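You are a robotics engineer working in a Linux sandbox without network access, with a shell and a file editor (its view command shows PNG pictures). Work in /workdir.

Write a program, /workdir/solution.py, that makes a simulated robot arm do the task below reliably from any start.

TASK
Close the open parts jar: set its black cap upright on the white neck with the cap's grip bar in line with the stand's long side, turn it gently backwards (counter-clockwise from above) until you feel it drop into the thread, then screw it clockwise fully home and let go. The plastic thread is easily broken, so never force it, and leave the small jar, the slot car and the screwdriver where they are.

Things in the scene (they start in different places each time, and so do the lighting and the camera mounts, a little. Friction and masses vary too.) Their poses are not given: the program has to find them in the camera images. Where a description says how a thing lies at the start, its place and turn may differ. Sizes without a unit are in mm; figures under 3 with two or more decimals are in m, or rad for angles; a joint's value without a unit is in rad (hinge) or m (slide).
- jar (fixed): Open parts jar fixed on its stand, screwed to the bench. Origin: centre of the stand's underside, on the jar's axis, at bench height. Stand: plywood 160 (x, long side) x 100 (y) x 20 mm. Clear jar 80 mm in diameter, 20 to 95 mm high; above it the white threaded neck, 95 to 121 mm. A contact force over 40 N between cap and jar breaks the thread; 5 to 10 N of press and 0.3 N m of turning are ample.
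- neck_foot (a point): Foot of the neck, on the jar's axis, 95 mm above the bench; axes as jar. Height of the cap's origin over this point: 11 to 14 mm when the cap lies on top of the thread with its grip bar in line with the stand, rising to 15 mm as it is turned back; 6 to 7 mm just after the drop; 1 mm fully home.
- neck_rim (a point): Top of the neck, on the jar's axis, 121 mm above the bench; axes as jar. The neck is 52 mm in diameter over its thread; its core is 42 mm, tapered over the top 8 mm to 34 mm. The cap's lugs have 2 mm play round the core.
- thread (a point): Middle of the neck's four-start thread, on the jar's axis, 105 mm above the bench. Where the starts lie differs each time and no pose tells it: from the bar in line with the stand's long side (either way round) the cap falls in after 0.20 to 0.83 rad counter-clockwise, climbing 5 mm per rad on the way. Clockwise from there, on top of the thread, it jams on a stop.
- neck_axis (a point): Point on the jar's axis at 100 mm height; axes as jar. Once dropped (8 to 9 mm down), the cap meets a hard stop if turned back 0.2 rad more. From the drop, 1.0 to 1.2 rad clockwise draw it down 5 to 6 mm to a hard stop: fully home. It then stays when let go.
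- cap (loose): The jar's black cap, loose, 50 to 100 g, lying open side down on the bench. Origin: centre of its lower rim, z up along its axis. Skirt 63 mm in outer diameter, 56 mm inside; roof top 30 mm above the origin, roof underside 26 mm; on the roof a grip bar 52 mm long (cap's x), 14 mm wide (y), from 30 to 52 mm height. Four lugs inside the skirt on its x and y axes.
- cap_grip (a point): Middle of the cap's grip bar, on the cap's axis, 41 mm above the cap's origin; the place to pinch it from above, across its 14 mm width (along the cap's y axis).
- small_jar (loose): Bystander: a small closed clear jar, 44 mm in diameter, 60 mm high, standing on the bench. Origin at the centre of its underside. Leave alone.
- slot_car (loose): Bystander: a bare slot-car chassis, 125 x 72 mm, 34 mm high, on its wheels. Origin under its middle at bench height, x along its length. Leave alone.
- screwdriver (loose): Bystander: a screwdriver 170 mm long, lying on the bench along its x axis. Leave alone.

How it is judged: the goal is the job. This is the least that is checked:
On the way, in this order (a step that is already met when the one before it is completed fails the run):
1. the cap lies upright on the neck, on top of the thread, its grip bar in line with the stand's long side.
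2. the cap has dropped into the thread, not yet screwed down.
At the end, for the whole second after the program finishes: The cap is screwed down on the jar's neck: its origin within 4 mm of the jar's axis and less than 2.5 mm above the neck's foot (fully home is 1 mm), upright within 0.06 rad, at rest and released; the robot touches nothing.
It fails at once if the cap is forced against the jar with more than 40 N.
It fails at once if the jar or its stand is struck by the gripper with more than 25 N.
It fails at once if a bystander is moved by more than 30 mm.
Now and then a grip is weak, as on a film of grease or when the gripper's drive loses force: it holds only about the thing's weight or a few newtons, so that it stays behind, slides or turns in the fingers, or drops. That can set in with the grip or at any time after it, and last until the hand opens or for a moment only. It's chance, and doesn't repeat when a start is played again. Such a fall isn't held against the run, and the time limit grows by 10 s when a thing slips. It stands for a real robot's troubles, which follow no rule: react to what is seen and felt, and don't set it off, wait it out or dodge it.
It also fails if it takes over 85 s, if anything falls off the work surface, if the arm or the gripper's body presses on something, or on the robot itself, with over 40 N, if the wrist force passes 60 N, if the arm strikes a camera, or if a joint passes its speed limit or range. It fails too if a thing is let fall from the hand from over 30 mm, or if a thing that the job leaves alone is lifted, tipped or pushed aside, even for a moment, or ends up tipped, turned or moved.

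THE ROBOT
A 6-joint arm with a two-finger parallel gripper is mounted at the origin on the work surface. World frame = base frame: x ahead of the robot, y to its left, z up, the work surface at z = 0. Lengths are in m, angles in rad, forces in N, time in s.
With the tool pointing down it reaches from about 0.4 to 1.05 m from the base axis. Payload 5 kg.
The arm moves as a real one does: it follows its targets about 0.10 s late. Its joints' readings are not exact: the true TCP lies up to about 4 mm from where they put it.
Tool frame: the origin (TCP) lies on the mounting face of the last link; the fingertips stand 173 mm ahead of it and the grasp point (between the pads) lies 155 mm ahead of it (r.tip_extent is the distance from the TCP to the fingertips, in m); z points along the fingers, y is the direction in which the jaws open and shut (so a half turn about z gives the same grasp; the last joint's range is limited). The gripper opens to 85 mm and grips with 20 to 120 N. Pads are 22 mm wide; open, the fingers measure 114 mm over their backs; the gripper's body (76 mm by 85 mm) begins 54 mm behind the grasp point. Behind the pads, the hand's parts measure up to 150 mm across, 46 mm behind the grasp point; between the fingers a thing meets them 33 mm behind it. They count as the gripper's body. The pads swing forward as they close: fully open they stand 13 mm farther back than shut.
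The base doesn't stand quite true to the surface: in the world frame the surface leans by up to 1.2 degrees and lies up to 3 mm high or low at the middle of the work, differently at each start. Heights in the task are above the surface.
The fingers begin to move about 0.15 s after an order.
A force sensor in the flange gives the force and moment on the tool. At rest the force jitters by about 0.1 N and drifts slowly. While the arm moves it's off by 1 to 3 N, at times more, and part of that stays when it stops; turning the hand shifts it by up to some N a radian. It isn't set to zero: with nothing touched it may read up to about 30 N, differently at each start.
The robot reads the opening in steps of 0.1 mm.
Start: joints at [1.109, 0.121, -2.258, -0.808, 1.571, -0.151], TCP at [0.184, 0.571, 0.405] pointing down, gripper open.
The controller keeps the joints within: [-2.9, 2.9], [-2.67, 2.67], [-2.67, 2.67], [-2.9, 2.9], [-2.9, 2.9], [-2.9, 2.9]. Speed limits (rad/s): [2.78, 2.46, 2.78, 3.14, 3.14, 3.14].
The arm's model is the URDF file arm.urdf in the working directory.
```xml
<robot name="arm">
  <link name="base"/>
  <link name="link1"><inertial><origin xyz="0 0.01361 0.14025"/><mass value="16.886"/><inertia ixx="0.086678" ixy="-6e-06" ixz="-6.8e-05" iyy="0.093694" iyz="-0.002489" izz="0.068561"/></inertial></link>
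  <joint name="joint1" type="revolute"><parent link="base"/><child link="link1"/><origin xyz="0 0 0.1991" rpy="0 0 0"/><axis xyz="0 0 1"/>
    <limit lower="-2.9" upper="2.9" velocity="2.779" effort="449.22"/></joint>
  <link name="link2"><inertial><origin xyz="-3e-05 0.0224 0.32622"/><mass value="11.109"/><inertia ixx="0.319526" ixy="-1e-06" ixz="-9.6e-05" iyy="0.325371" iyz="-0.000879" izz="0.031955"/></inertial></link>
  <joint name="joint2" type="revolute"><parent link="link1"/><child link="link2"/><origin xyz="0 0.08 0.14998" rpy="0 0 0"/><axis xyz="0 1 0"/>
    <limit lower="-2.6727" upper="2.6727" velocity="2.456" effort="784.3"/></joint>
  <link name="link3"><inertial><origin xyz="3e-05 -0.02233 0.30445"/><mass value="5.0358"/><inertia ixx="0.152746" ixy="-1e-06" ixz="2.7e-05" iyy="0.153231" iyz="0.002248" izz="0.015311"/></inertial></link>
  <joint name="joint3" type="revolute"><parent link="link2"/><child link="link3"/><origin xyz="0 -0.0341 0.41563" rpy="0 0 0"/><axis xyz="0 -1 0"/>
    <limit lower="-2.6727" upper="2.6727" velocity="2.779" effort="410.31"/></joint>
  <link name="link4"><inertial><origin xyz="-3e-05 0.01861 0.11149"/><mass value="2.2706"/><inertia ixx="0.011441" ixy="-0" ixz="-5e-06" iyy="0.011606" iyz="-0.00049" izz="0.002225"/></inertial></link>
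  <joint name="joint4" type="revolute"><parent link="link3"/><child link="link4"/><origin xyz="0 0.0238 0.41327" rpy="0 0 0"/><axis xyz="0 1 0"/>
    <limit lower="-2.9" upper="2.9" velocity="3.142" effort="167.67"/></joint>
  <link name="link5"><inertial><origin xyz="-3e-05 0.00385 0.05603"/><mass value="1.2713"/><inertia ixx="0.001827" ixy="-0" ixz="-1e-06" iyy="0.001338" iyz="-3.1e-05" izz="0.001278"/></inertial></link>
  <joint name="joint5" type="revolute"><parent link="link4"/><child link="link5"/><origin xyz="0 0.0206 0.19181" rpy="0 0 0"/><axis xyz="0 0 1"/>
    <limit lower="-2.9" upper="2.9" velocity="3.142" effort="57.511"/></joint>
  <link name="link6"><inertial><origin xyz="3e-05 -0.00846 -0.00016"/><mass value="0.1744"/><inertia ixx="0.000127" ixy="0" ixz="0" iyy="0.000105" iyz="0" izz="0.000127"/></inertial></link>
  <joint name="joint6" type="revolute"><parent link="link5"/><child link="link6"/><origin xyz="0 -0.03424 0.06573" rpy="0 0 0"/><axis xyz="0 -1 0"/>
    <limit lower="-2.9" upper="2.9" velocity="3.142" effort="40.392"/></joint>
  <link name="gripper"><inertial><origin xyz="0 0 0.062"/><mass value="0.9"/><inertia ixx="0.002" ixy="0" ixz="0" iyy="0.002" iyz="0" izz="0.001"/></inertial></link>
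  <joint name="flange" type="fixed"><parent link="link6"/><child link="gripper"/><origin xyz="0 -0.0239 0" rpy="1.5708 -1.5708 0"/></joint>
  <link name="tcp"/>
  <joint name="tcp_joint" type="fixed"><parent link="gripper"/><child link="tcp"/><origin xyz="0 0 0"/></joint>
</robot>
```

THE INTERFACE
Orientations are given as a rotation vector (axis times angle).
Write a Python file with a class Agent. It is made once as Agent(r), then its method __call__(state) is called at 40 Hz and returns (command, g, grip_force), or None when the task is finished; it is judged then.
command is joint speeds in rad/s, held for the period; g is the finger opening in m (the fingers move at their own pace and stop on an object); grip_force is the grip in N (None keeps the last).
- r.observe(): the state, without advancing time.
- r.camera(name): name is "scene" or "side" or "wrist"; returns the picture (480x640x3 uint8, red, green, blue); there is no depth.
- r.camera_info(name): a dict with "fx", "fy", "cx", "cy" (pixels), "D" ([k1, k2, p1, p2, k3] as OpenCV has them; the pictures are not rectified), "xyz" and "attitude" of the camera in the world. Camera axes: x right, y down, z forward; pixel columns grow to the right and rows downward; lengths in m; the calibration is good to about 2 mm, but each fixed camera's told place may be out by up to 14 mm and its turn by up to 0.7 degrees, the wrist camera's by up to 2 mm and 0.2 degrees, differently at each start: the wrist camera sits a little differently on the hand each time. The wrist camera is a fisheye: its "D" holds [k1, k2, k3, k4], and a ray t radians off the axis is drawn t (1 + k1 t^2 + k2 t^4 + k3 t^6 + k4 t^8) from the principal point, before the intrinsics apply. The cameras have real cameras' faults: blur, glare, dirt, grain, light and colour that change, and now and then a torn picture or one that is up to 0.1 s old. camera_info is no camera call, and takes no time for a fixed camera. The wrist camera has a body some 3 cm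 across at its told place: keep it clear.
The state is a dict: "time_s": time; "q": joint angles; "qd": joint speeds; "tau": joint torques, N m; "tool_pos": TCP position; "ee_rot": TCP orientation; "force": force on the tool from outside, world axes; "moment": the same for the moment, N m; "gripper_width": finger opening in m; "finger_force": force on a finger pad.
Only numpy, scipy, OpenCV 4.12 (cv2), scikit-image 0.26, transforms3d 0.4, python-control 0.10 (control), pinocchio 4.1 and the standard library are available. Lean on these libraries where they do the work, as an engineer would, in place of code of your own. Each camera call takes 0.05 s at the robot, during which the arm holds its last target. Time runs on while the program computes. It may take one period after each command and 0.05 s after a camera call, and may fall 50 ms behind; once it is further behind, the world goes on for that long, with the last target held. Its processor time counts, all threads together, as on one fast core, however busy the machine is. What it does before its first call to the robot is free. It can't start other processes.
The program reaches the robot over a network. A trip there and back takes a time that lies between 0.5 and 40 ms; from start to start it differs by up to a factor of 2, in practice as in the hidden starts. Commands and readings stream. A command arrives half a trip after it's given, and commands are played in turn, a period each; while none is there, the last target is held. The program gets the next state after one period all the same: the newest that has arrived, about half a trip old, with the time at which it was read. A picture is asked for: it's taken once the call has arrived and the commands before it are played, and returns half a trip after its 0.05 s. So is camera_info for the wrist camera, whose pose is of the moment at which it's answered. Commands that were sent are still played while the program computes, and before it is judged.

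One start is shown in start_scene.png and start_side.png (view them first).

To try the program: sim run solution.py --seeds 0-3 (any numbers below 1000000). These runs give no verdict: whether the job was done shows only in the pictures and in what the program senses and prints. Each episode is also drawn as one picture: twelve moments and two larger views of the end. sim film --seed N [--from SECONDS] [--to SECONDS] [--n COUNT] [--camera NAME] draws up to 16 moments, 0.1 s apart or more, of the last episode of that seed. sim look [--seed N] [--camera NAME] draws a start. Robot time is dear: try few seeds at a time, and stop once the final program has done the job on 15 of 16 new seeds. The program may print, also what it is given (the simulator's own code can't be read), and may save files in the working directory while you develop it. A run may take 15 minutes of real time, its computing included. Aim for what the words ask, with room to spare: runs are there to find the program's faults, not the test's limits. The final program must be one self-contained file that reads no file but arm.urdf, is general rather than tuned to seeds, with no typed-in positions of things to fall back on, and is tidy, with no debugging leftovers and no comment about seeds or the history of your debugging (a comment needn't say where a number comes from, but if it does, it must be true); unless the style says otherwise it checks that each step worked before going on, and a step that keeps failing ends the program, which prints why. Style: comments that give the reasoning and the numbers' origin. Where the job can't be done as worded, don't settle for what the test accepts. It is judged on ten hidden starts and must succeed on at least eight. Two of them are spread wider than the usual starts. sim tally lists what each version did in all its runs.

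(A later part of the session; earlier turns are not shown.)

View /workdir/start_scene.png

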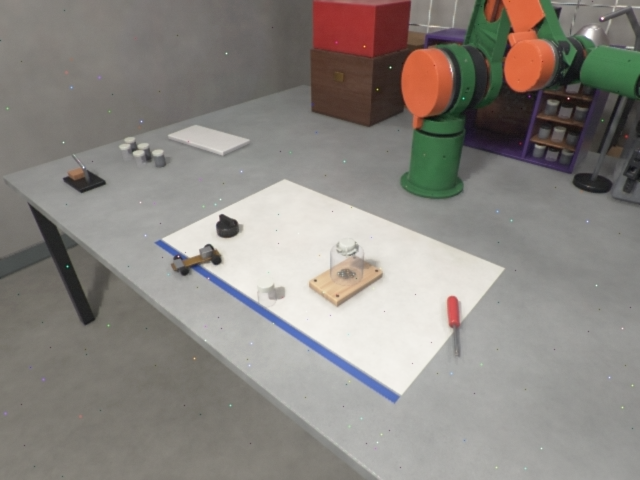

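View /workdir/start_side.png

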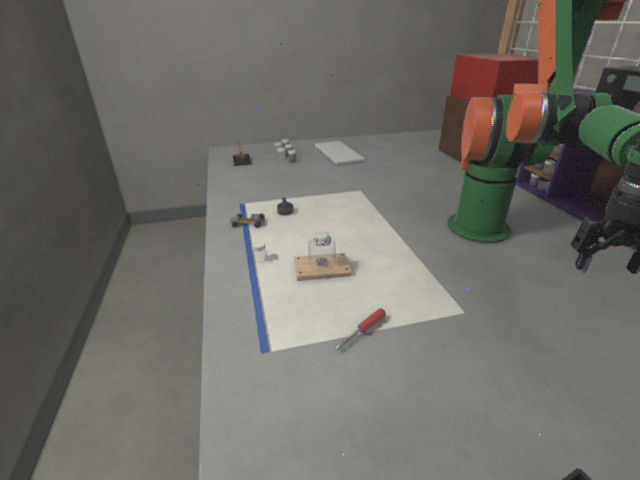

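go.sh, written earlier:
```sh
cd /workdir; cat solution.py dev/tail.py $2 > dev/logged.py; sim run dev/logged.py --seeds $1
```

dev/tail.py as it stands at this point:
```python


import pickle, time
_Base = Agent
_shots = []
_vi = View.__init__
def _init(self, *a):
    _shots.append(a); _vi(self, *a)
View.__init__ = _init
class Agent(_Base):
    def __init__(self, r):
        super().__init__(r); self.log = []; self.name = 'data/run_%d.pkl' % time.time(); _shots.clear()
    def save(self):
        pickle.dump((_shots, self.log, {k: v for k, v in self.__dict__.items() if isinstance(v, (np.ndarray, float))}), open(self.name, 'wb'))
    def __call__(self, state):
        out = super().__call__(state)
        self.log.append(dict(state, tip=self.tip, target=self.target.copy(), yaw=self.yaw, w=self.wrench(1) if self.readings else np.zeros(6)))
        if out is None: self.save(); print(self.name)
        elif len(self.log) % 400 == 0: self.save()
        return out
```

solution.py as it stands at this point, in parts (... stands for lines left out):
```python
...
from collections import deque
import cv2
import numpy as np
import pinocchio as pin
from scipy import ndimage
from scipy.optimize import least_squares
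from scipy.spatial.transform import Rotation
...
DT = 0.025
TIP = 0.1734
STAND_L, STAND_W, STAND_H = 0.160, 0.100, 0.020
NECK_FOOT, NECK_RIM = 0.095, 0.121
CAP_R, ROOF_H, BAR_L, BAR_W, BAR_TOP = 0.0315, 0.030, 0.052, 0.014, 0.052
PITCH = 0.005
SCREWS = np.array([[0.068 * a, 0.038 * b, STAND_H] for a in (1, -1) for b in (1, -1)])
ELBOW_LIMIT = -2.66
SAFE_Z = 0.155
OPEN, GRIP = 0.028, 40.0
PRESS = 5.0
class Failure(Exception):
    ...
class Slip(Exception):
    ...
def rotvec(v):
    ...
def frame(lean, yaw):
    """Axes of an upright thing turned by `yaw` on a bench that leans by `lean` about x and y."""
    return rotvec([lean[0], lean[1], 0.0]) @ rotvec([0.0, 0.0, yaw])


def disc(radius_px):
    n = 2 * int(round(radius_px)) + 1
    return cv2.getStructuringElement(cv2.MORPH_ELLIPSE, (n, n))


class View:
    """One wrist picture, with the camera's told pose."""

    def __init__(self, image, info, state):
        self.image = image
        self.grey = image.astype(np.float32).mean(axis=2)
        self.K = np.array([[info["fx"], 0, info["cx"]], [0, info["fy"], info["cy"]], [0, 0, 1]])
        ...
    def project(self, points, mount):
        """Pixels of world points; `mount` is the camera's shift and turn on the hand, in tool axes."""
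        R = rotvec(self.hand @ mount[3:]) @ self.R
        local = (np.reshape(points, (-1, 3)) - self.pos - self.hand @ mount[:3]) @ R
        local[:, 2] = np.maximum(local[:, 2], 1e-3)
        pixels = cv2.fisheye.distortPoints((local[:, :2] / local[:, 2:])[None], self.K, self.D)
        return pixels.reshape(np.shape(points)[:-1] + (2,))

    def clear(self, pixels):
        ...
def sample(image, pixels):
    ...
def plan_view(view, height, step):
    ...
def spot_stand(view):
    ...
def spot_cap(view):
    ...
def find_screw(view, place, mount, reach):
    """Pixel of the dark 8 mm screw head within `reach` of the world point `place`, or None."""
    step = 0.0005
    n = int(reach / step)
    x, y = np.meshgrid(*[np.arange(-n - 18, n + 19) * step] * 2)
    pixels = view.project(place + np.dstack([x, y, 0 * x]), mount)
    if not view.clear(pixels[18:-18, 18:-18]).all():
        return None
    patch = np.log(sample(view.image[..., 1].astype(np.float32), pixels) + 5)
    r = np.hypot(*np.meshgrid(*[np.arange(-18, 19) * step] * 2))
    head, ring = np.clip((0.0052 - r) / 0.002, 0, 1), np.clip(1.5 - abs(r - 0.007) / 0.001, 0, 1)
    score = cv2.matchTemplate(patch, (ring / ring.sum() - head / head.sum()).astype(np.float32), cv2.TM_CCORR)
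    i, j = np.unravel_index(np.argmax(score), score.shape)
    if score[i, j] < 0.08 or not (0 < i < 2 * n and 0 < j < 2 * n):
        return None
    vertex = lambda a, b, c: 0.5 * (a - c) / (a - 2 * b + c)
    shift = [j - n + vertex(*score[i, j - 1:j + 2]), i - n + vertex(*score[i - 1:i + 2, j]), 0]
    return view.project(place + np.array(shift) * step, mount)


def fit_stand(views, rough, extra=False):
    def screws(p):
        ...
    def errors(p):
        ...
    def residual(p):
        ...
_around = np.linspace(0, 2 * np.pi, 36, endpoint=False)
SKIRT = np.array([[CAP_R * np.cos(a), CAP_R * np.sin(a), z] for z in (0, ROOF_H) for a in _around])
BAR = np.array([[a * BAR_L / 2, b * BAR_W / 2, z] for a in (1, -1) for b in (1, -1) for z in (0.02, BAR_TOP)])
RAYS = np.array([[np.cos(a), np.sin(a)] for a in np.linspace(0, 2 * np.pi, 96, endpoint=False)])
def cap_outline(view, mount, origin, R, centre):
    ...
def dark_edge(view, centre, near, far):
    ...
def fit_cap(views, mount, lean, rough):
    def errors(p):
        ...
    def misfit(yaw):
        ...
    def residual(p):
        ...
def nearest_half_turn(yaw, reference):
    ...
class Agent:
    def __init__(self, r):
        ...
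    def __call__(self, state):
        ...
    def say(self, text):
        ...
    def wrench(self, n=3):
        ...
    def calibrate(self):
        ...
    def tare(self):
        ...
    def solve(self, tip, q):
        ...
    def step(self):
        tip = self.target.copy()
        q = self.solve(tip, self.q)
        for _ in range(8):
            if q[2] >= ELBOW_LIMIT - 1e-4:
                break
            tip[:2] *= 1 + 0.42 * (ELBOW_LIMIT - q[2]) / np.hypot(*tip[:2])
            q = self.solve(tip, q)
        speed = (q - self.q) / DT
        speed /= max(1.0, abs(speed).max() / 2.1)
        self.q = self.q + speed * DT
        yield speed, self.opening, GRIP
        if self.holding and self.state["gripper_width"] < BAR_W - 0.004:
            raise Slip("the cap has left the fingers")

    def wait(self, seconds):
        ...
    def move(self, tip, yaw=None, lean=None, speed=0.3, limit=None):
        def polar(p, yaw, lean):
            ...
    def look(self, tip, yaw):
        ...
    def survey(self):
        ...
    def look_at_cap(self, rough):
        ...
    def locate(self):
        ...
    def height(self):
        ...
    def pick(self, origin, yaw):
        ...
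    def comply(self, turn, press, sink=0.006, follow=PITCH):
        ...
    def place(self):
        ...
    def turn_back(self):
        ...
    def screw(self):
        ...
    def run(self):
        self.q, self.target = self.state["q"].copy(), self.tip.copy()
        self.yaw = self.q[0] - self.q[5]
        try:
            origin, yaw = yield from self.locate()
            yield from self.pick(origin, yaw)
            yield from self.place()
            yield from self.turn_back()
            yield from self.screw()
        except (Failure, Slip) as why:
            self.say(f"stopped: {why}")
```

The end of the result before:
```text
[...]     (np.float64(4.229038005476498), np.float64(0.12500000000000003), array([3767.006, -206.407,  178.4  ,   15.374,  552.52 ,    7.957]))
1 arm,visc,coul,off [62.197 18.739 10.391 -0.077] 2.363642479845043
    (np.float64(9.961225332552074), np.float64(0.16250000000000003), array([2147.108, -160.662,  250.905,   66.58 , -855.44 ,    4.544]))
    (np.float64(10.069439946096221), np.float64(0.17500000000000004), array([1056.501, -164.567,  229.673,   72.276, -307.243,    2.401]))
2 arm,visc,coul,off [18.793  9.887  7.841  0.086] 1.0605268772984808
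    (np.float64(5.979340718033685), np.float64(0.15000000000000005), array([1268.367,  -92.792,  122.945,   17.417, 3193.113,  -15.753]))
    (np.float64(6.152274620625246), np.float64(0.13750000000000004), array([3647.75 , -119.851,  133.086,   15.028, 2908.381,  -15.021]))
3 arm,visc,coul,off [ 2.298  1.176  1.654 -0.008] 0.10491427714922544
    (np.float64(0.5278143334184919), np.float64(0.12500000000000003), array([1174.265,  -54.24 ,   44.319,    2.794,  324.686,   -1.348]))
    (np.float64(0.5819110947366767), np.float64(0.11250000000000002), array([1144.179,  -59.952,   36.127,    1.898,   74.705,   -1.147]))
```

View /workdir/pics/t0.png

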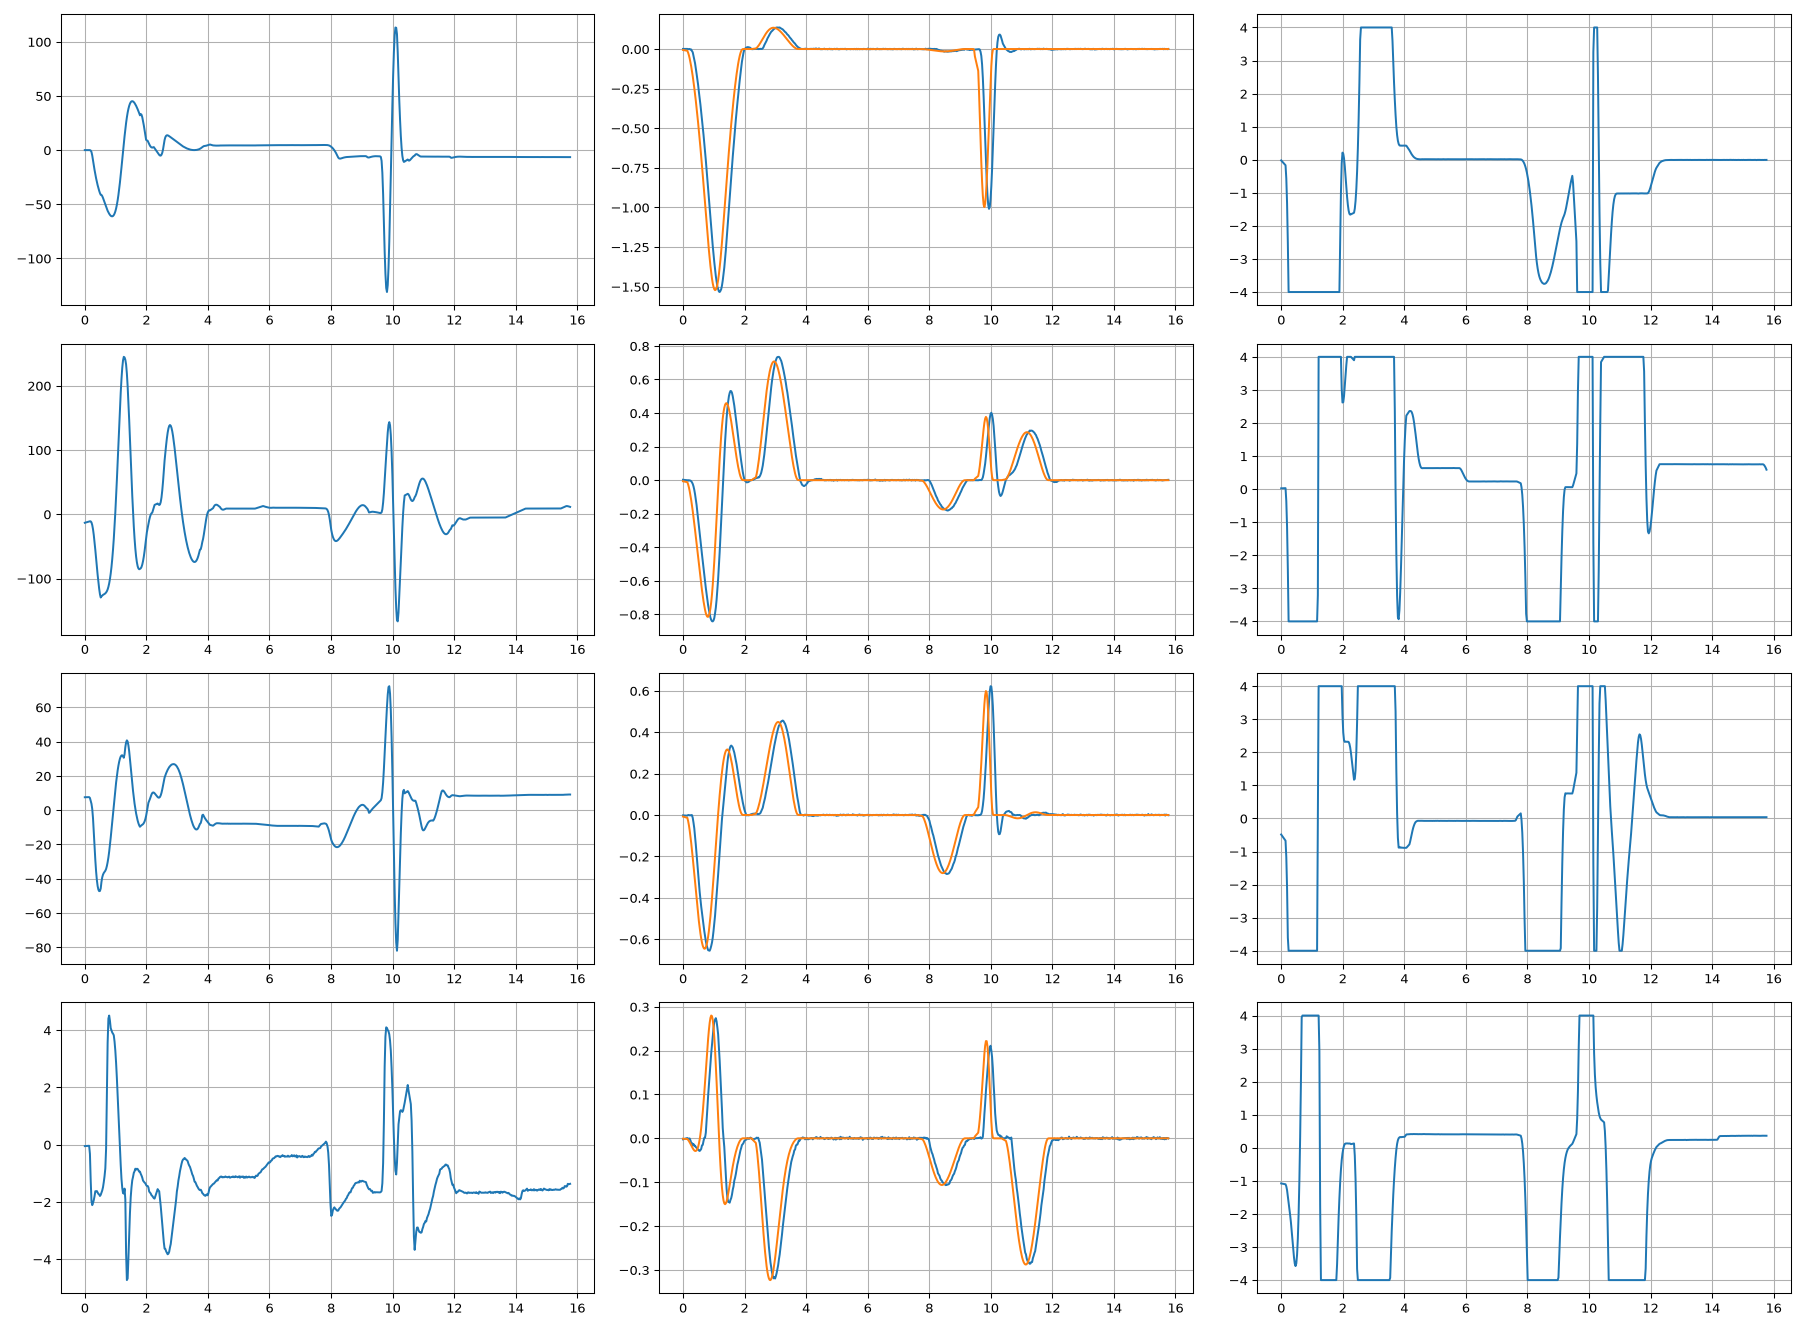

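```bash
cd /workdir; cat > solution.py <<'EOF'
"""Close the parts jar: set the cap on the neck, turn it back until it drops in, screw it home.

Everything is found with the wrist camera, so the arm's own position error largely cancels.
On the neck the arm works by feel, at speeds low enough that its lag cannot build up a large force.
Units are m, rad, N and s.
"""
from collections import deque

import cv2
import numpy as np
import pinocchio as pin
from scipy import ndimage
from scipy.optimize import least_squares
from scipy.spatial.transform import Rotation

cv2.setNumThreads(1)

# From the task description.
DT = 0.025
TIP = 0.1734
STAND_L, STAND_W, STAND_H = 0.160, 0.100, 0.020
NECK_FOOT, NECK_RIM = 0.095, 0.121
CAP_R, ROOF_H = 0.0315, 0.030
BAR_L, BAR_W, BAR_TOP = 0.052, 0.014, 0.052
PITCH = 0.005

# The stand's four screws, in its own frame: 12 mm in from its edges, as measured in wrist pictures.
SCREWS = np.array([[0.068 * a, 0.038 * b, STAND_H] for a in (1, -1) for b in (1, -1)])

SAFE_Z = 0.155          # fingertip height for travel: 34 mm over the neck, the tallest thing about
ELBOW_LIMIT = -2.66     # 0.01 rad inside joint 3's range
OPENING = 0.028         # 7 mm clear of either side of the bar, with both fingertips still over the roof
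GRIP = 25.0             # ample for a 1 N cap, and low enough that the pads yield at a hard stop
PRESS = 6.0             # at the low end of the 5 to 10 N that are ample
TOUCH = 3.0             # contact: clear of the 1 to 2 N by which slow motion shifts the sensor
STOP_TORQUE = 0.2       # a hard stop: sliding on the thread under PRESS takes well under this
# In contact the force was measured to rise by about 25 N per mm of the target's advance, and the arm
# stops about 0.17 s after a contact begins: a touch costs some 4 N for each mm/s of approach.
CREEP, APPROACH = 0.002, 0.004


class Failure(Exception):
    """A step did not work, and the program cannot go on."""


class Slip(Exception):
    """The cap is not, or not properly, in the fingers: it has to be found and picked again."""


def rotvec(v):
    return Rotation.from_rotvec(v).as_matrix()


def frame(lean, yaw):
    """Axes of an upright thing turned by `yaw` on a bench that leans by `lean` about x and y."""
    return rotvec([lean[0], lean[1], 0.0]) @ rotvec([0.0, 0.0, yaw])


def bearing(point):
    return np.arctan2(point[1], point[0])


def hand_yaw(yaw, point):
    """Of the two half turns that fit a bar at `point`, the one that keeps joint 6 nearer its middle."""
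    return bearing(point) + (yaw - bearing(point) + np.pi / 2) % np.pi - np.pi / 2


# ---------------------------------------------------------------------------------------------- seeing

class View:
    """One wrist picture, with the camera's told pose."""

    def __init__(self, image, info, state):
        self.image = image
        self.grey = image.astype(np.float32).mean(axis=2)
        self.K = np.array([[info["fx"], 0, info["cx"]], [0, info["fy"], info["cy"]], [0, 0, 1]])
        self.D = np.asarray(info["D"], float)
        self.pos, self.R = np.asarray(info["xyz"]), rotvec(info["attitude"])
        self.hand = rotvec(state["ee_rot"])
        self.tip = state["tool_pos"] + self.hand[:, 2] * TIP
        # The hand fills the picture from the pads' front corners (11 mm out, plus a margin) downwards.
        self.last_row = self.project(self.tip + self.hand @ [0.014, 0.0, 0.003], np.zeros(6))[1]

    def project(self, points, mount):
        """Pixels of world points; `mount` is the camera's shift and turn on the hand, in tool axes."""
        R = rotvec(self.hand @ mount[3:]) @ self.R
        local = (np.reshape(points, (-1, 3)) - self.pos - self.hand @ mount[:3]) @ R
        rays = local[:, :2] / np.maximum(local[:, 2:], 1e-3)
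        return cv2.fisheye.distortPoints(rays[None], self.K, self.D).reshape(np.shape(points)[:-1] + (2,))

    def clear(self, pixels):
        """Which pixels lie inside the picture and are not hidden by the hand."""
        u, v = pixels[..., 0], pixels[..., 1]
        return (u > 40) & (u < 600) & (v > 8) & (v < self.last_row)


def sample(image, pixels):
    return cv2.remap(image, pixels.astype(np.float32), None, cv2.INTER_LINEAR, borderMode=cv2.BORDER_REPLICATE)


CELL = 0.003    # grid of the plan view: about one pixel of the survey picture


def plan_view(view, height):
    """The bench ahead of the robot redrawn as from straight above: picture, valid cells, their places."""
    x, y = np.meshgrid(np.arange(0.30, 0.95, CELL), np.arange(-0.52, 0.52, CELL))
    points = np.dstack([x, y, np.full_like(x, height)])
    pixels = view.project(points, np.zeros(6))
    # The median removes hot pixels; the offset keeps ratios of dark values tame.
    picture = sample(cv2.medianBlur(view.image, 3), pixels).astype(np.float32) + 5
    return picture, view.clear(pixels), points


def spot_stand(view):
    """Rough (x, y, yaw) of the stand: the best wood-coloured rectangle of its size. None if there is none."""
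    picture, valid, points = plan_view(view, STAND_H)
    warmth = np.log((picture[..., 0] + picture[..., 1]) / 2 / picture[..., 2])
    warmth = np.maximum(warmth - np.median(warmth[valid]), 0) * valid
    # Saturate at the level that half a stand's area reaches, so that small vivid things count for no more.
    level = np.sort(warmth, axis=None)[-int(0.5 * STAND_L * STAND_W / CELL ** 2)]
    wood = np.minimum(warmth / max(level, 0.02), 1).astype(np.float32)
    x, y = np.meshgrid(*[np.arange(-38, 39) * CELL] * 2)
    best, pose = 0.25, None     # the stand scores 0.5 or more; a perfect rectangle would score 1
    for yaw in np.arange(-np.pi / 2, np.pi / 2, 0.05):
        c, s = np.cos(yaw), np.sin(yaw)
        outside = np.maximum(abs(c * x + s * y) - STAND_L / 2, abs(c * y - s * x) - STAND_W / 2)
        # Only a band inside the edge counts, since the jar pales the middle.
        inner, outer = (outside < 0) & (outside > -0.02), (outside > 0) & (outside < 0.015)
        score = cv2.filter2D(wood, -1, (inner / inner.sum() - outer / outer.sum()).astype(np.float32))
        cell = np.unravel_index(np.argmax(score), score.shape)
        if score[cell] > best:
            best, pose = score[cell], np.array([*points[cell][:2], yaw])
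    return pose


def spot_cap(view):
    """Rough (x, y) of the cap: a dark patch that holds a 42 mm disc but no 100 mm one. None if there is none."""
    def disc(diameter):
        return cv2.getStructuringElement(cv2.MORPH_ELLIPSE, (int(diameter / CELL) | 1,) * 2)

    picture, valid, points = plan_view(view, 0.8 * ROOF_H)
    grey = picture.mean(axis=2)
    grey[~valid] = np.median(grey[valid])
    darkness = 1 - cv2.dilate(grey, disc(0.042)) / cv2.morphologyEx(grey, cv2.MORPH_CLOSE, disc(0.100))
    score = cv2.GaussianBlur(darkness, (0, 0), 1.0)
    cell = np.unravel_index(np.argmax(score), score.shape)
    return points[cell][:2] if score[cell] > 0.2 else None


def find_screw(view, place, mount, reach):
    """Pixel of the dark 8 mm screw head within `reach` of the world point `place`, or None."""
    step, half = 0.0005, 18
    n = int(reach / step)
    x, y = np.meshgrid(*[np.arange(-n - half, n + half + 1) * step] * 2)
    pixels = view.project(place + np.dstack([x, y, 0 * x]), mount)
    if not view.clear(pixels[half:-half, half:-half]).all():
        return None
    patch = np.log(sample(view.image[..., 1].astype(np.float32), pixels) + 5)
    r = np.hypot(*np.meshgrid(*[np.arange(-half, half + 1) * step] * 2))
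    head, ring = np.clip((0.0052 - r) / 0.002, 0, 1), np.clip(1.5 - abs(r - 0.007) / 0.001, 0, 1)
    score = cv2.matchTemplate(patch, (ring / ring.sum() - head / head.sum()).astype(np.float32), cv2.TM_CCORR)
    i, j = np.unravel_index(np.argmax(score), score.shape)
    if score[i, j] < 0.08 or not (0 < i < 2 * n and 0 < j < 2 * n):
        return None

    def vertex(a, b, c):
        return 0.5 * (a - c) / (a - 2 * b + c)

    shift = [j - n + vertex(*score[i, j - 1:j + 2]), i - n + vertex(*score[i - 1:i + 2, j]), 0]
    return view.project(place + np.array(shift) * step, mount)


def fit_stand(views, rough):
    """The stand's origin and yaw, the bench's lean and the camera's mounting error; None if they don't fit.

    The white neck shows poorly, so the stand's screws are used. Seen with the hand at different
    turns, they also tell where the camera really sits relative to the axis the hand turns about.
    """
    def screws(p):
        return p[:3] + SCREWS @ frame(p[4:6], p[3]).T

    def errors(p):
        places = screws(p)
        return np.concatenate([view.project(places[k], p[6:]) - pixels for view, k, pixels in seen])

    def residual(p):
        return np.r_[errors(p).ravel() / 0.2, (p - start) / spread]     # screws are found to 0.2 pixels

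    p = start = np.r_[rough[:2], 0, rough[2], np.zeros(8)]
    # Priors after the stated tolerances; the last is wider as it takes up joint 6's reading error too.
    spread = np.array([1, 1, 0.005, 1, 0.012, 0.012, 0.002, 0.002, 0.001, 0.003, 0.003, 0.008])
    for reach in (0.008, 0.003):
        seen = []
        for view in views:
            found = {k: find_screw(view, place, p[6:], reach) for k, place in enumerate(screws(p))}
            found = {k: pixel for k, pixel in found.items() if pixel is not None}
            if found:
                seen.append((view, list(found), np.array(list(found.values()))))
        if not seen:
            return None
        p = least_squares(residual, p, loss="soft_l1", x_scale=0.001, max_nfev=15).x
        p = least_squares(residual, p, loss="cauchy", f_scale=2.5, x_scale=0.001, max_nfev=15).x
    # Twelve unknowns: ask for at least twice as many coordinates that agree with them.
    if np.sum(np.linalg.norm(errors(p), axis=1) < 0.6) < 12:
        return None
    return p[:3], p[3], p[4:6], p[6:]


# The cap as two convex solids, each given by points on its edges, and the rays its outline is sought on.
RAYS = np.array([[np.cos(a), np.sin(a)] for a in np.linspace(0, 2 * np.pi, 96, endpoint=False)])
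SKIRT = np.array([[*(CAP_R * ray), z] for z in (0, ROOF_H) for ray in RAYS[::3]])
BAR = np.array([[a * BAR_L / 2, b * BAR_W / 2, z] for a in (1, -1) for b in (1, -1) for z in (0.02, BAR_TOP)])


def cap_outline(view, mount, origin, R, centre):
    """How far, in pixels, the modelled cap's outline lies from the pixel `centre` along each ray."""
    pixels = view.project(origin + np.vstack([SKIRT, BAR]) @ R.T, mount) - centre
    reach = []
    for solid in (pixels[:len(SKIRT)], pixels[len(SKIRT):]):
        hull = solid[cv2.convexHull(solid.astype(np.float32), returnPoints=False)[:, 0]]
        normals = (np.roll(hull, -1, axis=0) - hull) @ [[0, -1], [1, 0]]
        closing = RAYS @ normals.T
        crossing = (normals * hull).sum(axis=1) / np.where(abs(closing) < 1e-9, 1e-9, closing)
        leave = np.where(closing > 0, crossing, np.inf).min(axis=1)
        enter = np.where(closing < 0, crossing, -np.inf).max(axis=1)
        reach.append(np.where(leave > enter, leave, 0))
    return np.maximum(*reach)


def dark_edge(view, centre, near, far):
    """Along each ray, where between `near` and `far` the black cap ends; and which rays can be used."""
    radii = np.arange(0, far.max() + 4, 0.25)
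    # The square root favours the cap's own edge over the edge of its shadow.
    profile = np.sqrt(sample(view.grey, centre + RAYS[:, None] * radii[None, :, None]))
    slope = ndimage.gaussian_filter1d(profile, 3, axis=1, order=1)
    # A glint on the cap is as steep as its edge, but doesn't stay bright over the next few pixels.
    lasting = np.roll(ndimage.uniform_filter1d(profile, 12, axis=1), -8, axis=1) - np.roll(profile, 6, axis=1)
    strength = np.maximum(slope, 0) * np.maximum(lasting, 0)
    strength[(radii < near[:, None]) | (radii > far[:, None])] = 0
    usable = view.clear(centre + RAYS * far[:, None]) & (strength.max(axis=1) > 0)
    return radii[np.argmax(strength, axis=1)], usable


def fit_cap(views, mount, lean, rough):
    """Origin and yaw of an upright cap near `rough`, from its outline in slanting views; None if it doesn't fit.

    The bar is black on black, but from aslant it sticks out of the skirt's outline.
    """
    def errors(p):
        R = frame(lean, p[3])
        return np.concatenate([(cap_outline(view, mount, p[:3], R, centre) + p[4] - edge)[usable]
                               for view, centre, edge, usable in seen])

    def residual(p):
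        return np.r_[errors(p), (p[2] - rough[2]) / 0.001, p[4]]

    p = np.r_[rough, 0.0, 0.0]      # origin, yaw, and the pixels by which blur shifts an edge
    yaws = np.linspace(0, np.pi, 32, endpoint=False)
    for slack in (0.012, 0.004):
        seen = []
        for view in views:
            middle = p[:3] + [0, 0, ROOF_H]
            centre = view.project(middle, mount)
            if view.clear(centre):
                margin = slack * view.K[0, 0] / np.linalg.norm(middle - view.pos)
                outlines = [cap_outline(view, mount, p[:3], frame(lean, yaw), centre) for yaw in yaws[::4]]
                near, far = np.min(outlines, axis=0) - margin, np.max(outlines, axis=0) + margin
                seen.append((view, centre, *dark_edge(view, centre, near, far)))
        if sum(usable.sum() for *_, usable in seen) < 0.75 * len(RAYS):
            return None
        scale = [0.001, 0.001, 0.001, 0.05, 1]
        p = least_squares(residual, p, loss="soft_l1", f_scale=0.5, x_scale=scale, max_nfev=5).x
        p[3] = min(yaws, key=lambda yaw: np.log1p(errors(np.r_[p[:3], yaw, p[4]]) ** 2).sum())
        p = least_squares(residual, p, loss="cauchy", f_scale=0.6, x_scale=scale, max_nfev=8).x
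    print("   cap fit", (p * 1000).round(1), len(errors(p)), np.mean(abs(errors(p)) < 1).round(2))
    return (p[:3], p[3]) if np.mean(abs(errors(p)) < 1) > 0.65 else None


def cap_shift(view, mount, hang):
    """How far the held cap has slid along its bar and down out of the fingers; None if it doesn't fit."""
    def outline(p):
        return cap_outline(view, mount, view.tip + view.hand @ [p[0], 0, hang + p[1]], R, centre)

    def errors(p):
        # The outline is blurred inwards by about 0.4 pixels; p[2] takes up a sideways error of the picture.
        return (outline(p) - 0.4 + p[2] * RAYS[:, 0] - edge)[usable]

    R = view.hand * [1, -1, -1]
    centre = view.project(view.tip + view.hand @ [0.005, 0, 0.008], mount)
    p = np.zeros(3)
    for inwards, outwards in ((9, 16), (3, 3)):
        edge, _ = dark_edge(view, centre, outline(p) - inwards, outline(p) + outwards)
        usable = RAYS[:, 1] < 0.35      # the fingers hide the rest
        p = least_squares(errors, p, loss="soft_l1", f_scale=0.5, x_scale=[0.001, 0.001, 1]).x
    print("   in hand", (p * 1000).round(1), np.mean(abs(errors(p)) < 1.2).round(2))
    return p[:2] if np.mean(abs(errors(p)) < 1.2) > 0.6 else None


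# ---------------------------------------------------------------------------------------------- moving

class Arm:
    """Motion and force sensing. Methods that take time are generators of commands, one per period.

    The hand points along the bench's normal; its goal is `target` (the point between the shut
    fingertips), `yaw` and `lean`.
    """

    def __init__(self):
        self.model = pin.buildModelFromUrdf("arm.urdf")
        self.data = self.model.createData()
        self.tcp = self.model.getFrameId("tcp")
        self.q = None
        self.lean = np.zeros(2)
        self.opening = OPENING
        self.holding = False
        self.free_readings, self.zero = [], None
        self.readings, self.bias = deque([np.zeros(6)], maxlen=10), np.zeros(6)

    def sense(self, state):
        self.state = state
        hand = rotvec(state["ee_rot"])
        self.tip = state["tool_pos"] + hand[:, 2] * TIP
        if self.q is None:
            self.q, self.target, self.yaw = state["q"].copy(), self.tip, bearing(hand[:, 0])
        harmonics, raw = np.r_[1.0, hand[:2, 0]], np.r_[state["force"], state["moment"]]
        if self.zero is None:
            self.free_readings.append(np.r_[harmonics, raw])
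        else:
            self.readings.append(raw - harmonics @ self.zero)

    def calibrate(self):
        """Fit the sensor's zero as a + b cos(yaw) + c sin(yaw) to the readings so far, all in free air.

        Turning the hand shifts the zero by more than the torque of a hard stop, so one tare won't do.
        """
        data = np.array(self.free_readings)
        self.zero = np.linalg.lstsq(data[:, :3], data[:, 3:], rcond=None)[0]

    def tare(self):
        yield from self.wait(0.4)
        self.bias = np.mean(self.readings, axis=0)

    @property
    def up(self):
        return frame(self.lean, 0.0)[:, 2]

    @property
    def wrench(self):
        """Force and moment on the hand; press and torque are along the hand's axis, near enough z."""
        return np.mean(list(self.readings)[-2:], axis=0) - self.bias

    @property
    def press(self):
        return self.wrench[2]

    @property
    def torque(self):
        return self.wrench[3:] @ self.up

    def solve(self, tip, q):
        R = frame(self.lean, self.yaw) * [1, -1, -1]
        goal = pin.SE3(R, tip - R[:, 2] * TIP)
        for _ in range(3):
            J = pin.computeFrameJacobian(self.model, self.data, q, self.tcp, pin.LOCAL)
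            pin.framesForwardKinematics(self.model, self.data, q)
            q = q + np.linalg.solve(J, pin.log6(self.data.oMf[self.tcp].actInv(goal)).vector)
        return q

    def reach(self, tip):
        """Joints for `tip`, and the point they reach: pushed outwards if the elbow can't fold so far."""
        tip = tip.copy()
        q = self.solve(tip, self.q)
        for _ in range(8):
            if q[2] >= ELBOW_LIMIT - 1e-5:
                break
            # Folded, the arm lengthens by about a link's length (0.42 m) per radian of the elbow.
            tip[:2] *= 1 + 0.42 * (ELBOW_LIMIT - q[2]) / np.hypot(*tip[:2])
            q = self.solve(tip, q)
        return q, tip

    def step(self):
        speed = (self.reach(self.target)[0] - self.q) / DT
        speed /= max(1.0, abs(speed).max() / 2.1)       # the lowest joint speed limit is 2.46 rad/s
        self.q = self.q + speed * DT
        yield speed, self.opening, GRIP
        if self.holding and self.state["gripper_width"] < BAR_W - 0.004:
            raise Slip("the cap has left the fingers")

    def wait(self, seconds):
        for _ in range(round(seconds / DT)):
            yield from self.step()

    def move(self, tip, yaw=None, lean=None, speed=0.3, limit=np.inf):
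        """A minimum-jerk move, in polar coordinates so that it goes round the base.

        The shoulder rings at 1.7 Hz and overshoots by millimetres after a move of under a second.
        """
        def polar(p, yaw, lean):
            return np.r_[np.hypot(p[0], p[1]), bearing(p), p[2], yaw, lean]

        a = polar(self.target, self.yaw, self.lean)
        b = polar(tip, self.yaw if yaw is None else yaw, self.lean if lean is None else lean)
        wrist_turn = abs((b[1] - a[1]) - (b[3] - a[3]))
        seconds = max(np.linalg.norm(tip - self.target) / speed, wrist_turn / 1.05, 1.05)
        for u in np.linspace(0, 1, int(seconds / DT) + 1)[1:]:
            c = a + (b - a) * u ** 3 * (10 - 15 * u + 6 * u * u)
            self.target = np.array([c[0] * np.cos(c[1]), c[0] * np.sin(c[1]), c[2]])
            self.yaw, self.lean = c[3], c[4:]
            yield from self.step()
            if np.linalg.norm(self.wrench[:3]) > limit:
                self.target = self.tip
                return False
        return True

    def advance(self, rise, turn=0.0):
        """One period at the given speeds along and about the axis, giving way to sideways force."""
        force = self.wrench[:3]
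        side = force - self.up * (force @ self.up)
        size = np.linalg.norm(side)
        # Sensor error (2 N) and friction under the press are no sign of being off centre.
        excess = max(size - 2.0 - 0.3 * abs(self.press), 0.0)
        slide = side / max(size, 1e-6) * min(0.0004 * excess, 0.003)
        self.target = self.target + (self.up * rise + slide) * DT
        self.yaw += turn * DT
        yield from self.step()

    def bear_down(self, turn=0.0):
        """One period of turning while keeping PRESS on the thread.

        The pitch is fed forward. With 25 N/mm of stiffness the gain gives a loop of 2.5 rad/s, slow
        enough for the lag. The turning eases off as the press grows and stops at 18 N.
        """
        turn *= np.clip((18 - abs(self.press)) / 6, 0, 1)
        yield from self.advance(PITCH * turn + np.clip(0.0001 * (self.press - PRESS), -0.002, 0.003), turn)

    def touch_down(self, depth, speed_at):
        """Go down by at most `depth`, at speed_at(way gone), until something carries the hand; True if so."""
        start, speed = self.tip, 0.0
        while (gone := (start - self.tip) @ self.up) < depth:
            if self.press > TOUCH:
                return True
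            speed = min(speed_at(gone), speed + 0.008 * DT)     # a soft start, or the shoulder lurches
            yield from self.advance(-speed)
        return False


# --------------------------------------------------------------------------------------------- the job

class Agent:
    def __init__(self, r):
        self.r = r
        self.arm = Arm()
        self.plan = self.run()

    def __call__(self, state):
        self.arm.sense(state)
        return next(self.plan, None)

    def say(self, text):
        print(f"{self.arm.state['time_s']:5.1f} s  {text}")

    def run(self):
        try:
            cap = yield from self.find_all()
            for _ in range(4):
                try:
                    yield from self.pick(*cap)
                    yield from self.carry(*cap)
                    break
                except Slip as why:
                    self.say(f"{why}; looking for it again")
                    yield from self.withdraw()
                    cap = yield from self.find_cap()
            else:
                raise Failure("the cap keeps slipping")
            yield from self.set_on_neck()
            yield from self.turn_back()
            yield from self.screw_home()
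            yield from self.let_go()
        except (Failure, Slip) as why:
            self.say(f"stopped: {why}")

    # ---- finding things

    def picture(self):
        # The arm arrives about 0.15 s late and a picture may be 0.1 s old.
        yield from self.arm.wait(0.35)
        return View(self.r.camera("wrist"), self.r.camera_info("wrist"), self.r.observe())

    def look(self, tip, yaw):
        yield from self.arm.move(np.asarray(tip, float), yaw)
        return (yield from self.picture())

    def survey(self, attempt):
        """A picture of the whole work area; each further attempt is from another side, against glare."""
        side = (0.0, -0.3, 0.3)[attempt]
        return (yield from self.look(frame((0, 0), side) @ [0.46, 0.0, 0.26], side))

    def look_at_cap(self, place):
        """Two pictures from opposite sides, some 35 degrees aslant, with the cap clear of the fingers."""
        yaw, views = bearing(place), []
        first = np.copysign(0.17, self.arm.target[1] - place[1])
        for side in (first, -first):
            views.append((yield from self.look(np.r_[place, SAFE_Z] + frame((0, 0), yaw) @ [-0.04, side, 0], yaw)))
        return views

    def on_bench(self, place):
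        normal = frame(self.lean, 0.0)[:, 2]
        return np.r_[place, self.base[2] - normal[:2] @ (place - self.base[:2]) / normal[2]]

    def find_all(self):
        """Locate the jar, calibrate camera and force sensor on the way, and return the cap's pose."""
        for attempt in range(3):
            views = [(yield from self.survey(attempt))]
            stand, cap = spot_stand(views[0]), spot_cap(views[0])
            if stand is None or cap is None:
                continue
            # This sweep covers every turn of the hand that the screwing will need.
            for yaw in hand_yaw(stand[2], stand) + np.array([1.3, 0.0, -1.3]):
                views.append((yield from self.look(np.r_[stand[:2], SAFE_Z] - frame((0, 0), yaw)[:, 0] * 0.04, yaw)))
            views += yield from self.look_at_cap(cap)
            if fit := fit_stand(views, stand):
                break
        else:
            raise Failure("the jar's stand and the cap were not both found")
        self.base, yaw, self.lean, self.mount = fit
        self.stand_yaw = hand_yaw(yaw, self.base)
        self.arm.calibrate()
        self.say(f"jar at {np.round(self.base, 4)}, turned {yaw:.3f}; the bench leans by {np.round(self.lean, 3)}")
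        return fit_cap(views[2:], self.mount, self.lean, self.on_bench(cap)) or (yield from self.find_cap())

    def find_cap(self):
        for attempt in range(3):
            view = yield from self.survey(attempt)
            if (place := spot_cap(view)) is not None:
                views = yield from self.look_at_cap(place)
                if cap := fit_cap([view] + views, self.mount, self.lean, self.on_bench(place)):
                    return cap
        raise Failure("no cap was found lying upright on the bench")

    # ---- holding the cap

    def height(self):
        """Height of the held cap's origin over the neck's foot."""
        return (self.arm.tip - self.base) @ self.arm.up - NECK_FOOT - self.hang

    def grip_is_firm(self):
        """The pads press, and lie flat on the bar: a bar that turns between them prises them apart."""
        state = self.arm.state
        return state["finger_force"] > 0.5 * GRIP and abs(state["gripper_width"] - BAR_W) < 0.0015

    def pinch(self, depth, speed):
        """Feel for the roof with the open fingers and shut them just over it; the tip's place at the roof.

        With the fingertips so close to the roof, the cap can't be pushed far up into a weak grip.
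        """
        arm = self.arm
        yield from arm.tare()
        if not (yield from arm.touch_down(depth, lambda gone: speed)):
            raise Slip("the fingertips did not find the cap's roof")
        roof = arm.tip
        # The pads swing some 1.5 mm forward as they shut from OPENING.
        yield from arm.move(arm.target + arm.up * ((roof - arm.target) @ arm.up + 0.0022))
        arm.opening = 0.0
        yield from arm.wait(0.55)
        arm.holding = True
        return roof

    def release(self):
        self.arm.holding, self.arm.opening = False, OPENING
        yield from self.arm.wait(0.5)
        if self.arm.state["gripper_width"] < OPENING - 0.005:
            raise Failure("the fingers did not open")

    def withdraw(self):
        """Open, and rise straight up clear of the jar."""
        yield from self.release()
        yield from self.arm.move(np.r_[self.arm.target[:2], max(self.arm.target[2], SAFE_Z + 0.03)], speed=0.15)

    def pick(self, origin, yaw):
        arm, up = self.arm, frame(self.lean, 0.0)[:, 2]
        self.say(f"cap at {np.round(origin, 4)}, turned {yaw:.2f}")
        yield from arm.move(origin + up * SAFE_Z, hand_yaw(yaw, origin), self.lean)
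        if np.linalg.norm(arm.reach(origin + up * ROOF_H)[1] - origin - up * ROOF_H) > 0.003:
            raise Failure("the cap lies too close to the base to be reached")
        yield from arm.tare()
        # Down to 6 mm over the bar; then around it, to 3 mm over the roof.
        for height, speed in ((BAR_TOP + 0.006, 0.08), (ROOF_H + 0.003, 0.02)):
            if not (yield from arm.move(origin + up * height, speed=speed, limit=8)):
                raise Slip("the hand met something on its way down to the cap")
        roof = yield from self.pinch(0.010, APPROACH)
        # Measured from the cap's origin as the camera has it, so that the camera's height error cancels.
        self.hang_at_roof, self.hang = (roof - origin) @ up, (arm.tip - origin) @ up
        self.say(f"  pinch {self.hang_at_roof:.4f} {self.hang:.4f} {arm.state['gripper_width']} {arm.wrench.round(1)}")
        if not self.grip_is_firm():
            yield from self.regrip()

    def regrip(self):
        """Let the supported cap settle and take hold of it afresh."""
        arm = self.arm
        for _ in range(3):
            yield from self.release()
            roof = yield from self.pinch(self.hang - self.hang_at_roof + 0.012, CREEP)
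            self.hang = self.hang_at_roof + (arm.tip - roof) @ arm.up
            if self.grip_is_firm():
                return
        raise Failure("the grip stays weak")

    def carry(self, origin, yaw):
        """Bring the cap over the neck, and see there how it sits in the fingers."""
        arm = self.arm
        # High enough to clear the rim even if the cap has slid down by the bar's whole height.
        clear = arm.up * (NECK_RIM + self.hang + 0.025)
        yield from arm.move(origin + clear, speed=0.11)
        yield from arm.move(self.base + clear, self.stand_yaw, speed=0.18)
        shift = cap_shift((yield from self.picture()), self.mount, self.hang)
        self.slid = 0.0
        if shift is not None and shift[1] > 0.003:
            self.slid = shift[1]
            self.hang += self.slid

    # ---- on the neck

    def settle(self, seconds):
        for _ in range(round(seconds / DT)):
            yield from self.arm.bear_down()

    def set_on_neck(self):
        arm = self.arm
        yield from arm.move(self.base + arm.up * (NECK_RIM + self.hang + 0.003), limit=10)
        yield from arm.tare()
        for _ in range(3):
            # The thread's top is met at 11 to 14 mm; heights are good to about 2 mm.
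            if not (yield from arm.touch_down(self.height() - 0.007,
                                              lambda gone: APPROACH if self.height() > 0.016 else CREEP)):
                raise Failure("the cap did not come to rest on top of the thread")
            yield from self.settle(0.8)
            if self.height() < 0.016 and not self.slid and self.grip_is_firm():
                self.say(f"cap on top of the thread, {self.height() * 1000:.1f} mm up")
                return
            self.say("the cap does not sit as it should; gripping it afresh")
            self.slid = 0.0
            yield from self.regrip()
        raise Failure("the cap does not sit down on the thread")

    def turn_back(self):
        arm = self.arm
        top = self.height()
        while arm.yaw - self.stand_yaw < 1.0:
            if arm.press < 2.0:
                yield from arm.touch_down(0.012, lambda gone: APPROACH if 0.001 < gone < 0.006 else CREEP)
                self.say(f"  sank {arm.yaw - self.stand_yaw:.2f} {self.height():.4f} {top:.4f}")
                if self.height() < top - 0.005:
                    yield from self.settle(0.5)
                    return
            if arm.torque < -0.3:
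                raise Failure("stop")
            top = max(top, self.height())
            yield from arm.bear_down(0.12)
        raise Failure("no drop")

    def screw_home(self):
        arm = self.arm
        start = arm.yaw
        while arm.torque < STOP_TORQUE and start - arm.yaw < 1.4:
            yield from arm.bear_down(-0.2 if start - arm.yaw < 0.93 else -0.05)
        self.say(f"home {start - arm.yaw:.2f} {self.height():.4f} {arm.wrench.round(2)}")
        yield from self.settle(0.4)

    def let_go(self):
        yield from self.withdraw()
        views = yield from self.look_at_cap(self.base[:2])
        home = self.base + self.arm.up * (NECK_FOOT + 0.001)
        self.say(f"{home} {fit_cap(views, self.mount, self.lean, home)}")
EOF
cat > dev/tail.py <<'EOF'


import pickle, time
_Base = Agent
_shots = []
_vi = View.__init__
def _init(self, *a):
    _shots.append(a); _vi(self, *a)
View.__init__ = _init
class Agent(_Base):
    def __init__(self, r):
        super().__init__(r); self.log = []; self.name = 'data/run_%d.pkl' % (time.time()*1000); _shots.clear(); print(self.name)
    def save(self):
        pickle.dump((_shots, self.log, {k: v for k, v in self.__dict__.items() if isinstance(v, (np.ndarray, float))}), open(self.name, 'wb'))
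    def __call__(self, state):
        out = super().__call__(state); a = self.arm
        self.log.append(dict(state, tip=a.tip, target=a.target.copy(), yaw=a.yaw, qc=a.q, w=a.readings[-1] - a.bias))
        if out is None or len(self.log) % 400 == 0 or (a.zero is not None and np.linalg.norm(a.wrench[:3]) > 30): self.save()
        return out
EOF
mv data/run_1799217342.pkl data/old_run.pkl; bash dev/go.sh 3-3
```

```text
seed 3: ran (48.78 s, 0.53 s of it while the program computed)
  peaks (forces smoothed over 0.04 s; joint_speed as a share of its limit): {'wrist_N': 15.19, 'joint_speed': 0.62}
  printed:
    data/run_1799217780819.pkl
     10.8 s  jar at [ 0.5449  0.0371 -0.0033], turned 0.065; the bench leans by [ 0.    -0.011]
       cap fit [ 510.5 -142.8   -4.4  625.6 -398.6] 384 0.98
     10.8 s  cap at [ 0.5105 -0.1428 -0.0044], turned 0.63
     18.6 s    pinch 0.0280 0.0305 0.013389999999999999 [-0.3  0.5  8.9  0.2  0.2  0. ]
       in hand [  -0.     2.3 -823.8] 0.85
     28.3 s  cap on top of the thread, 13.8 mm up
     30.7 s    sank 0.20 0.0146 0.0146
     32.6 s    sank 0.27 0.0119 0.0146
     34.7 s    sank 0.30 0.0064 0.0146
     42.3 s  home 1.05 0.0012 [-4.27 -1.97  7.96 -0.36  0.99  0.2 ]
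       cap fit [ 543.8   36.5   93.1 2460.1 -675.3] 192 0.93
     47.2 s  [0.54384645 0.03708498 0.09267605] (array([0.54376086, 0.03650185, 0.09312888]), np.float64(2.4600652664298117))
seed 3 drawn, picture: /workdir/pics/film_8_3.png
1 run
```

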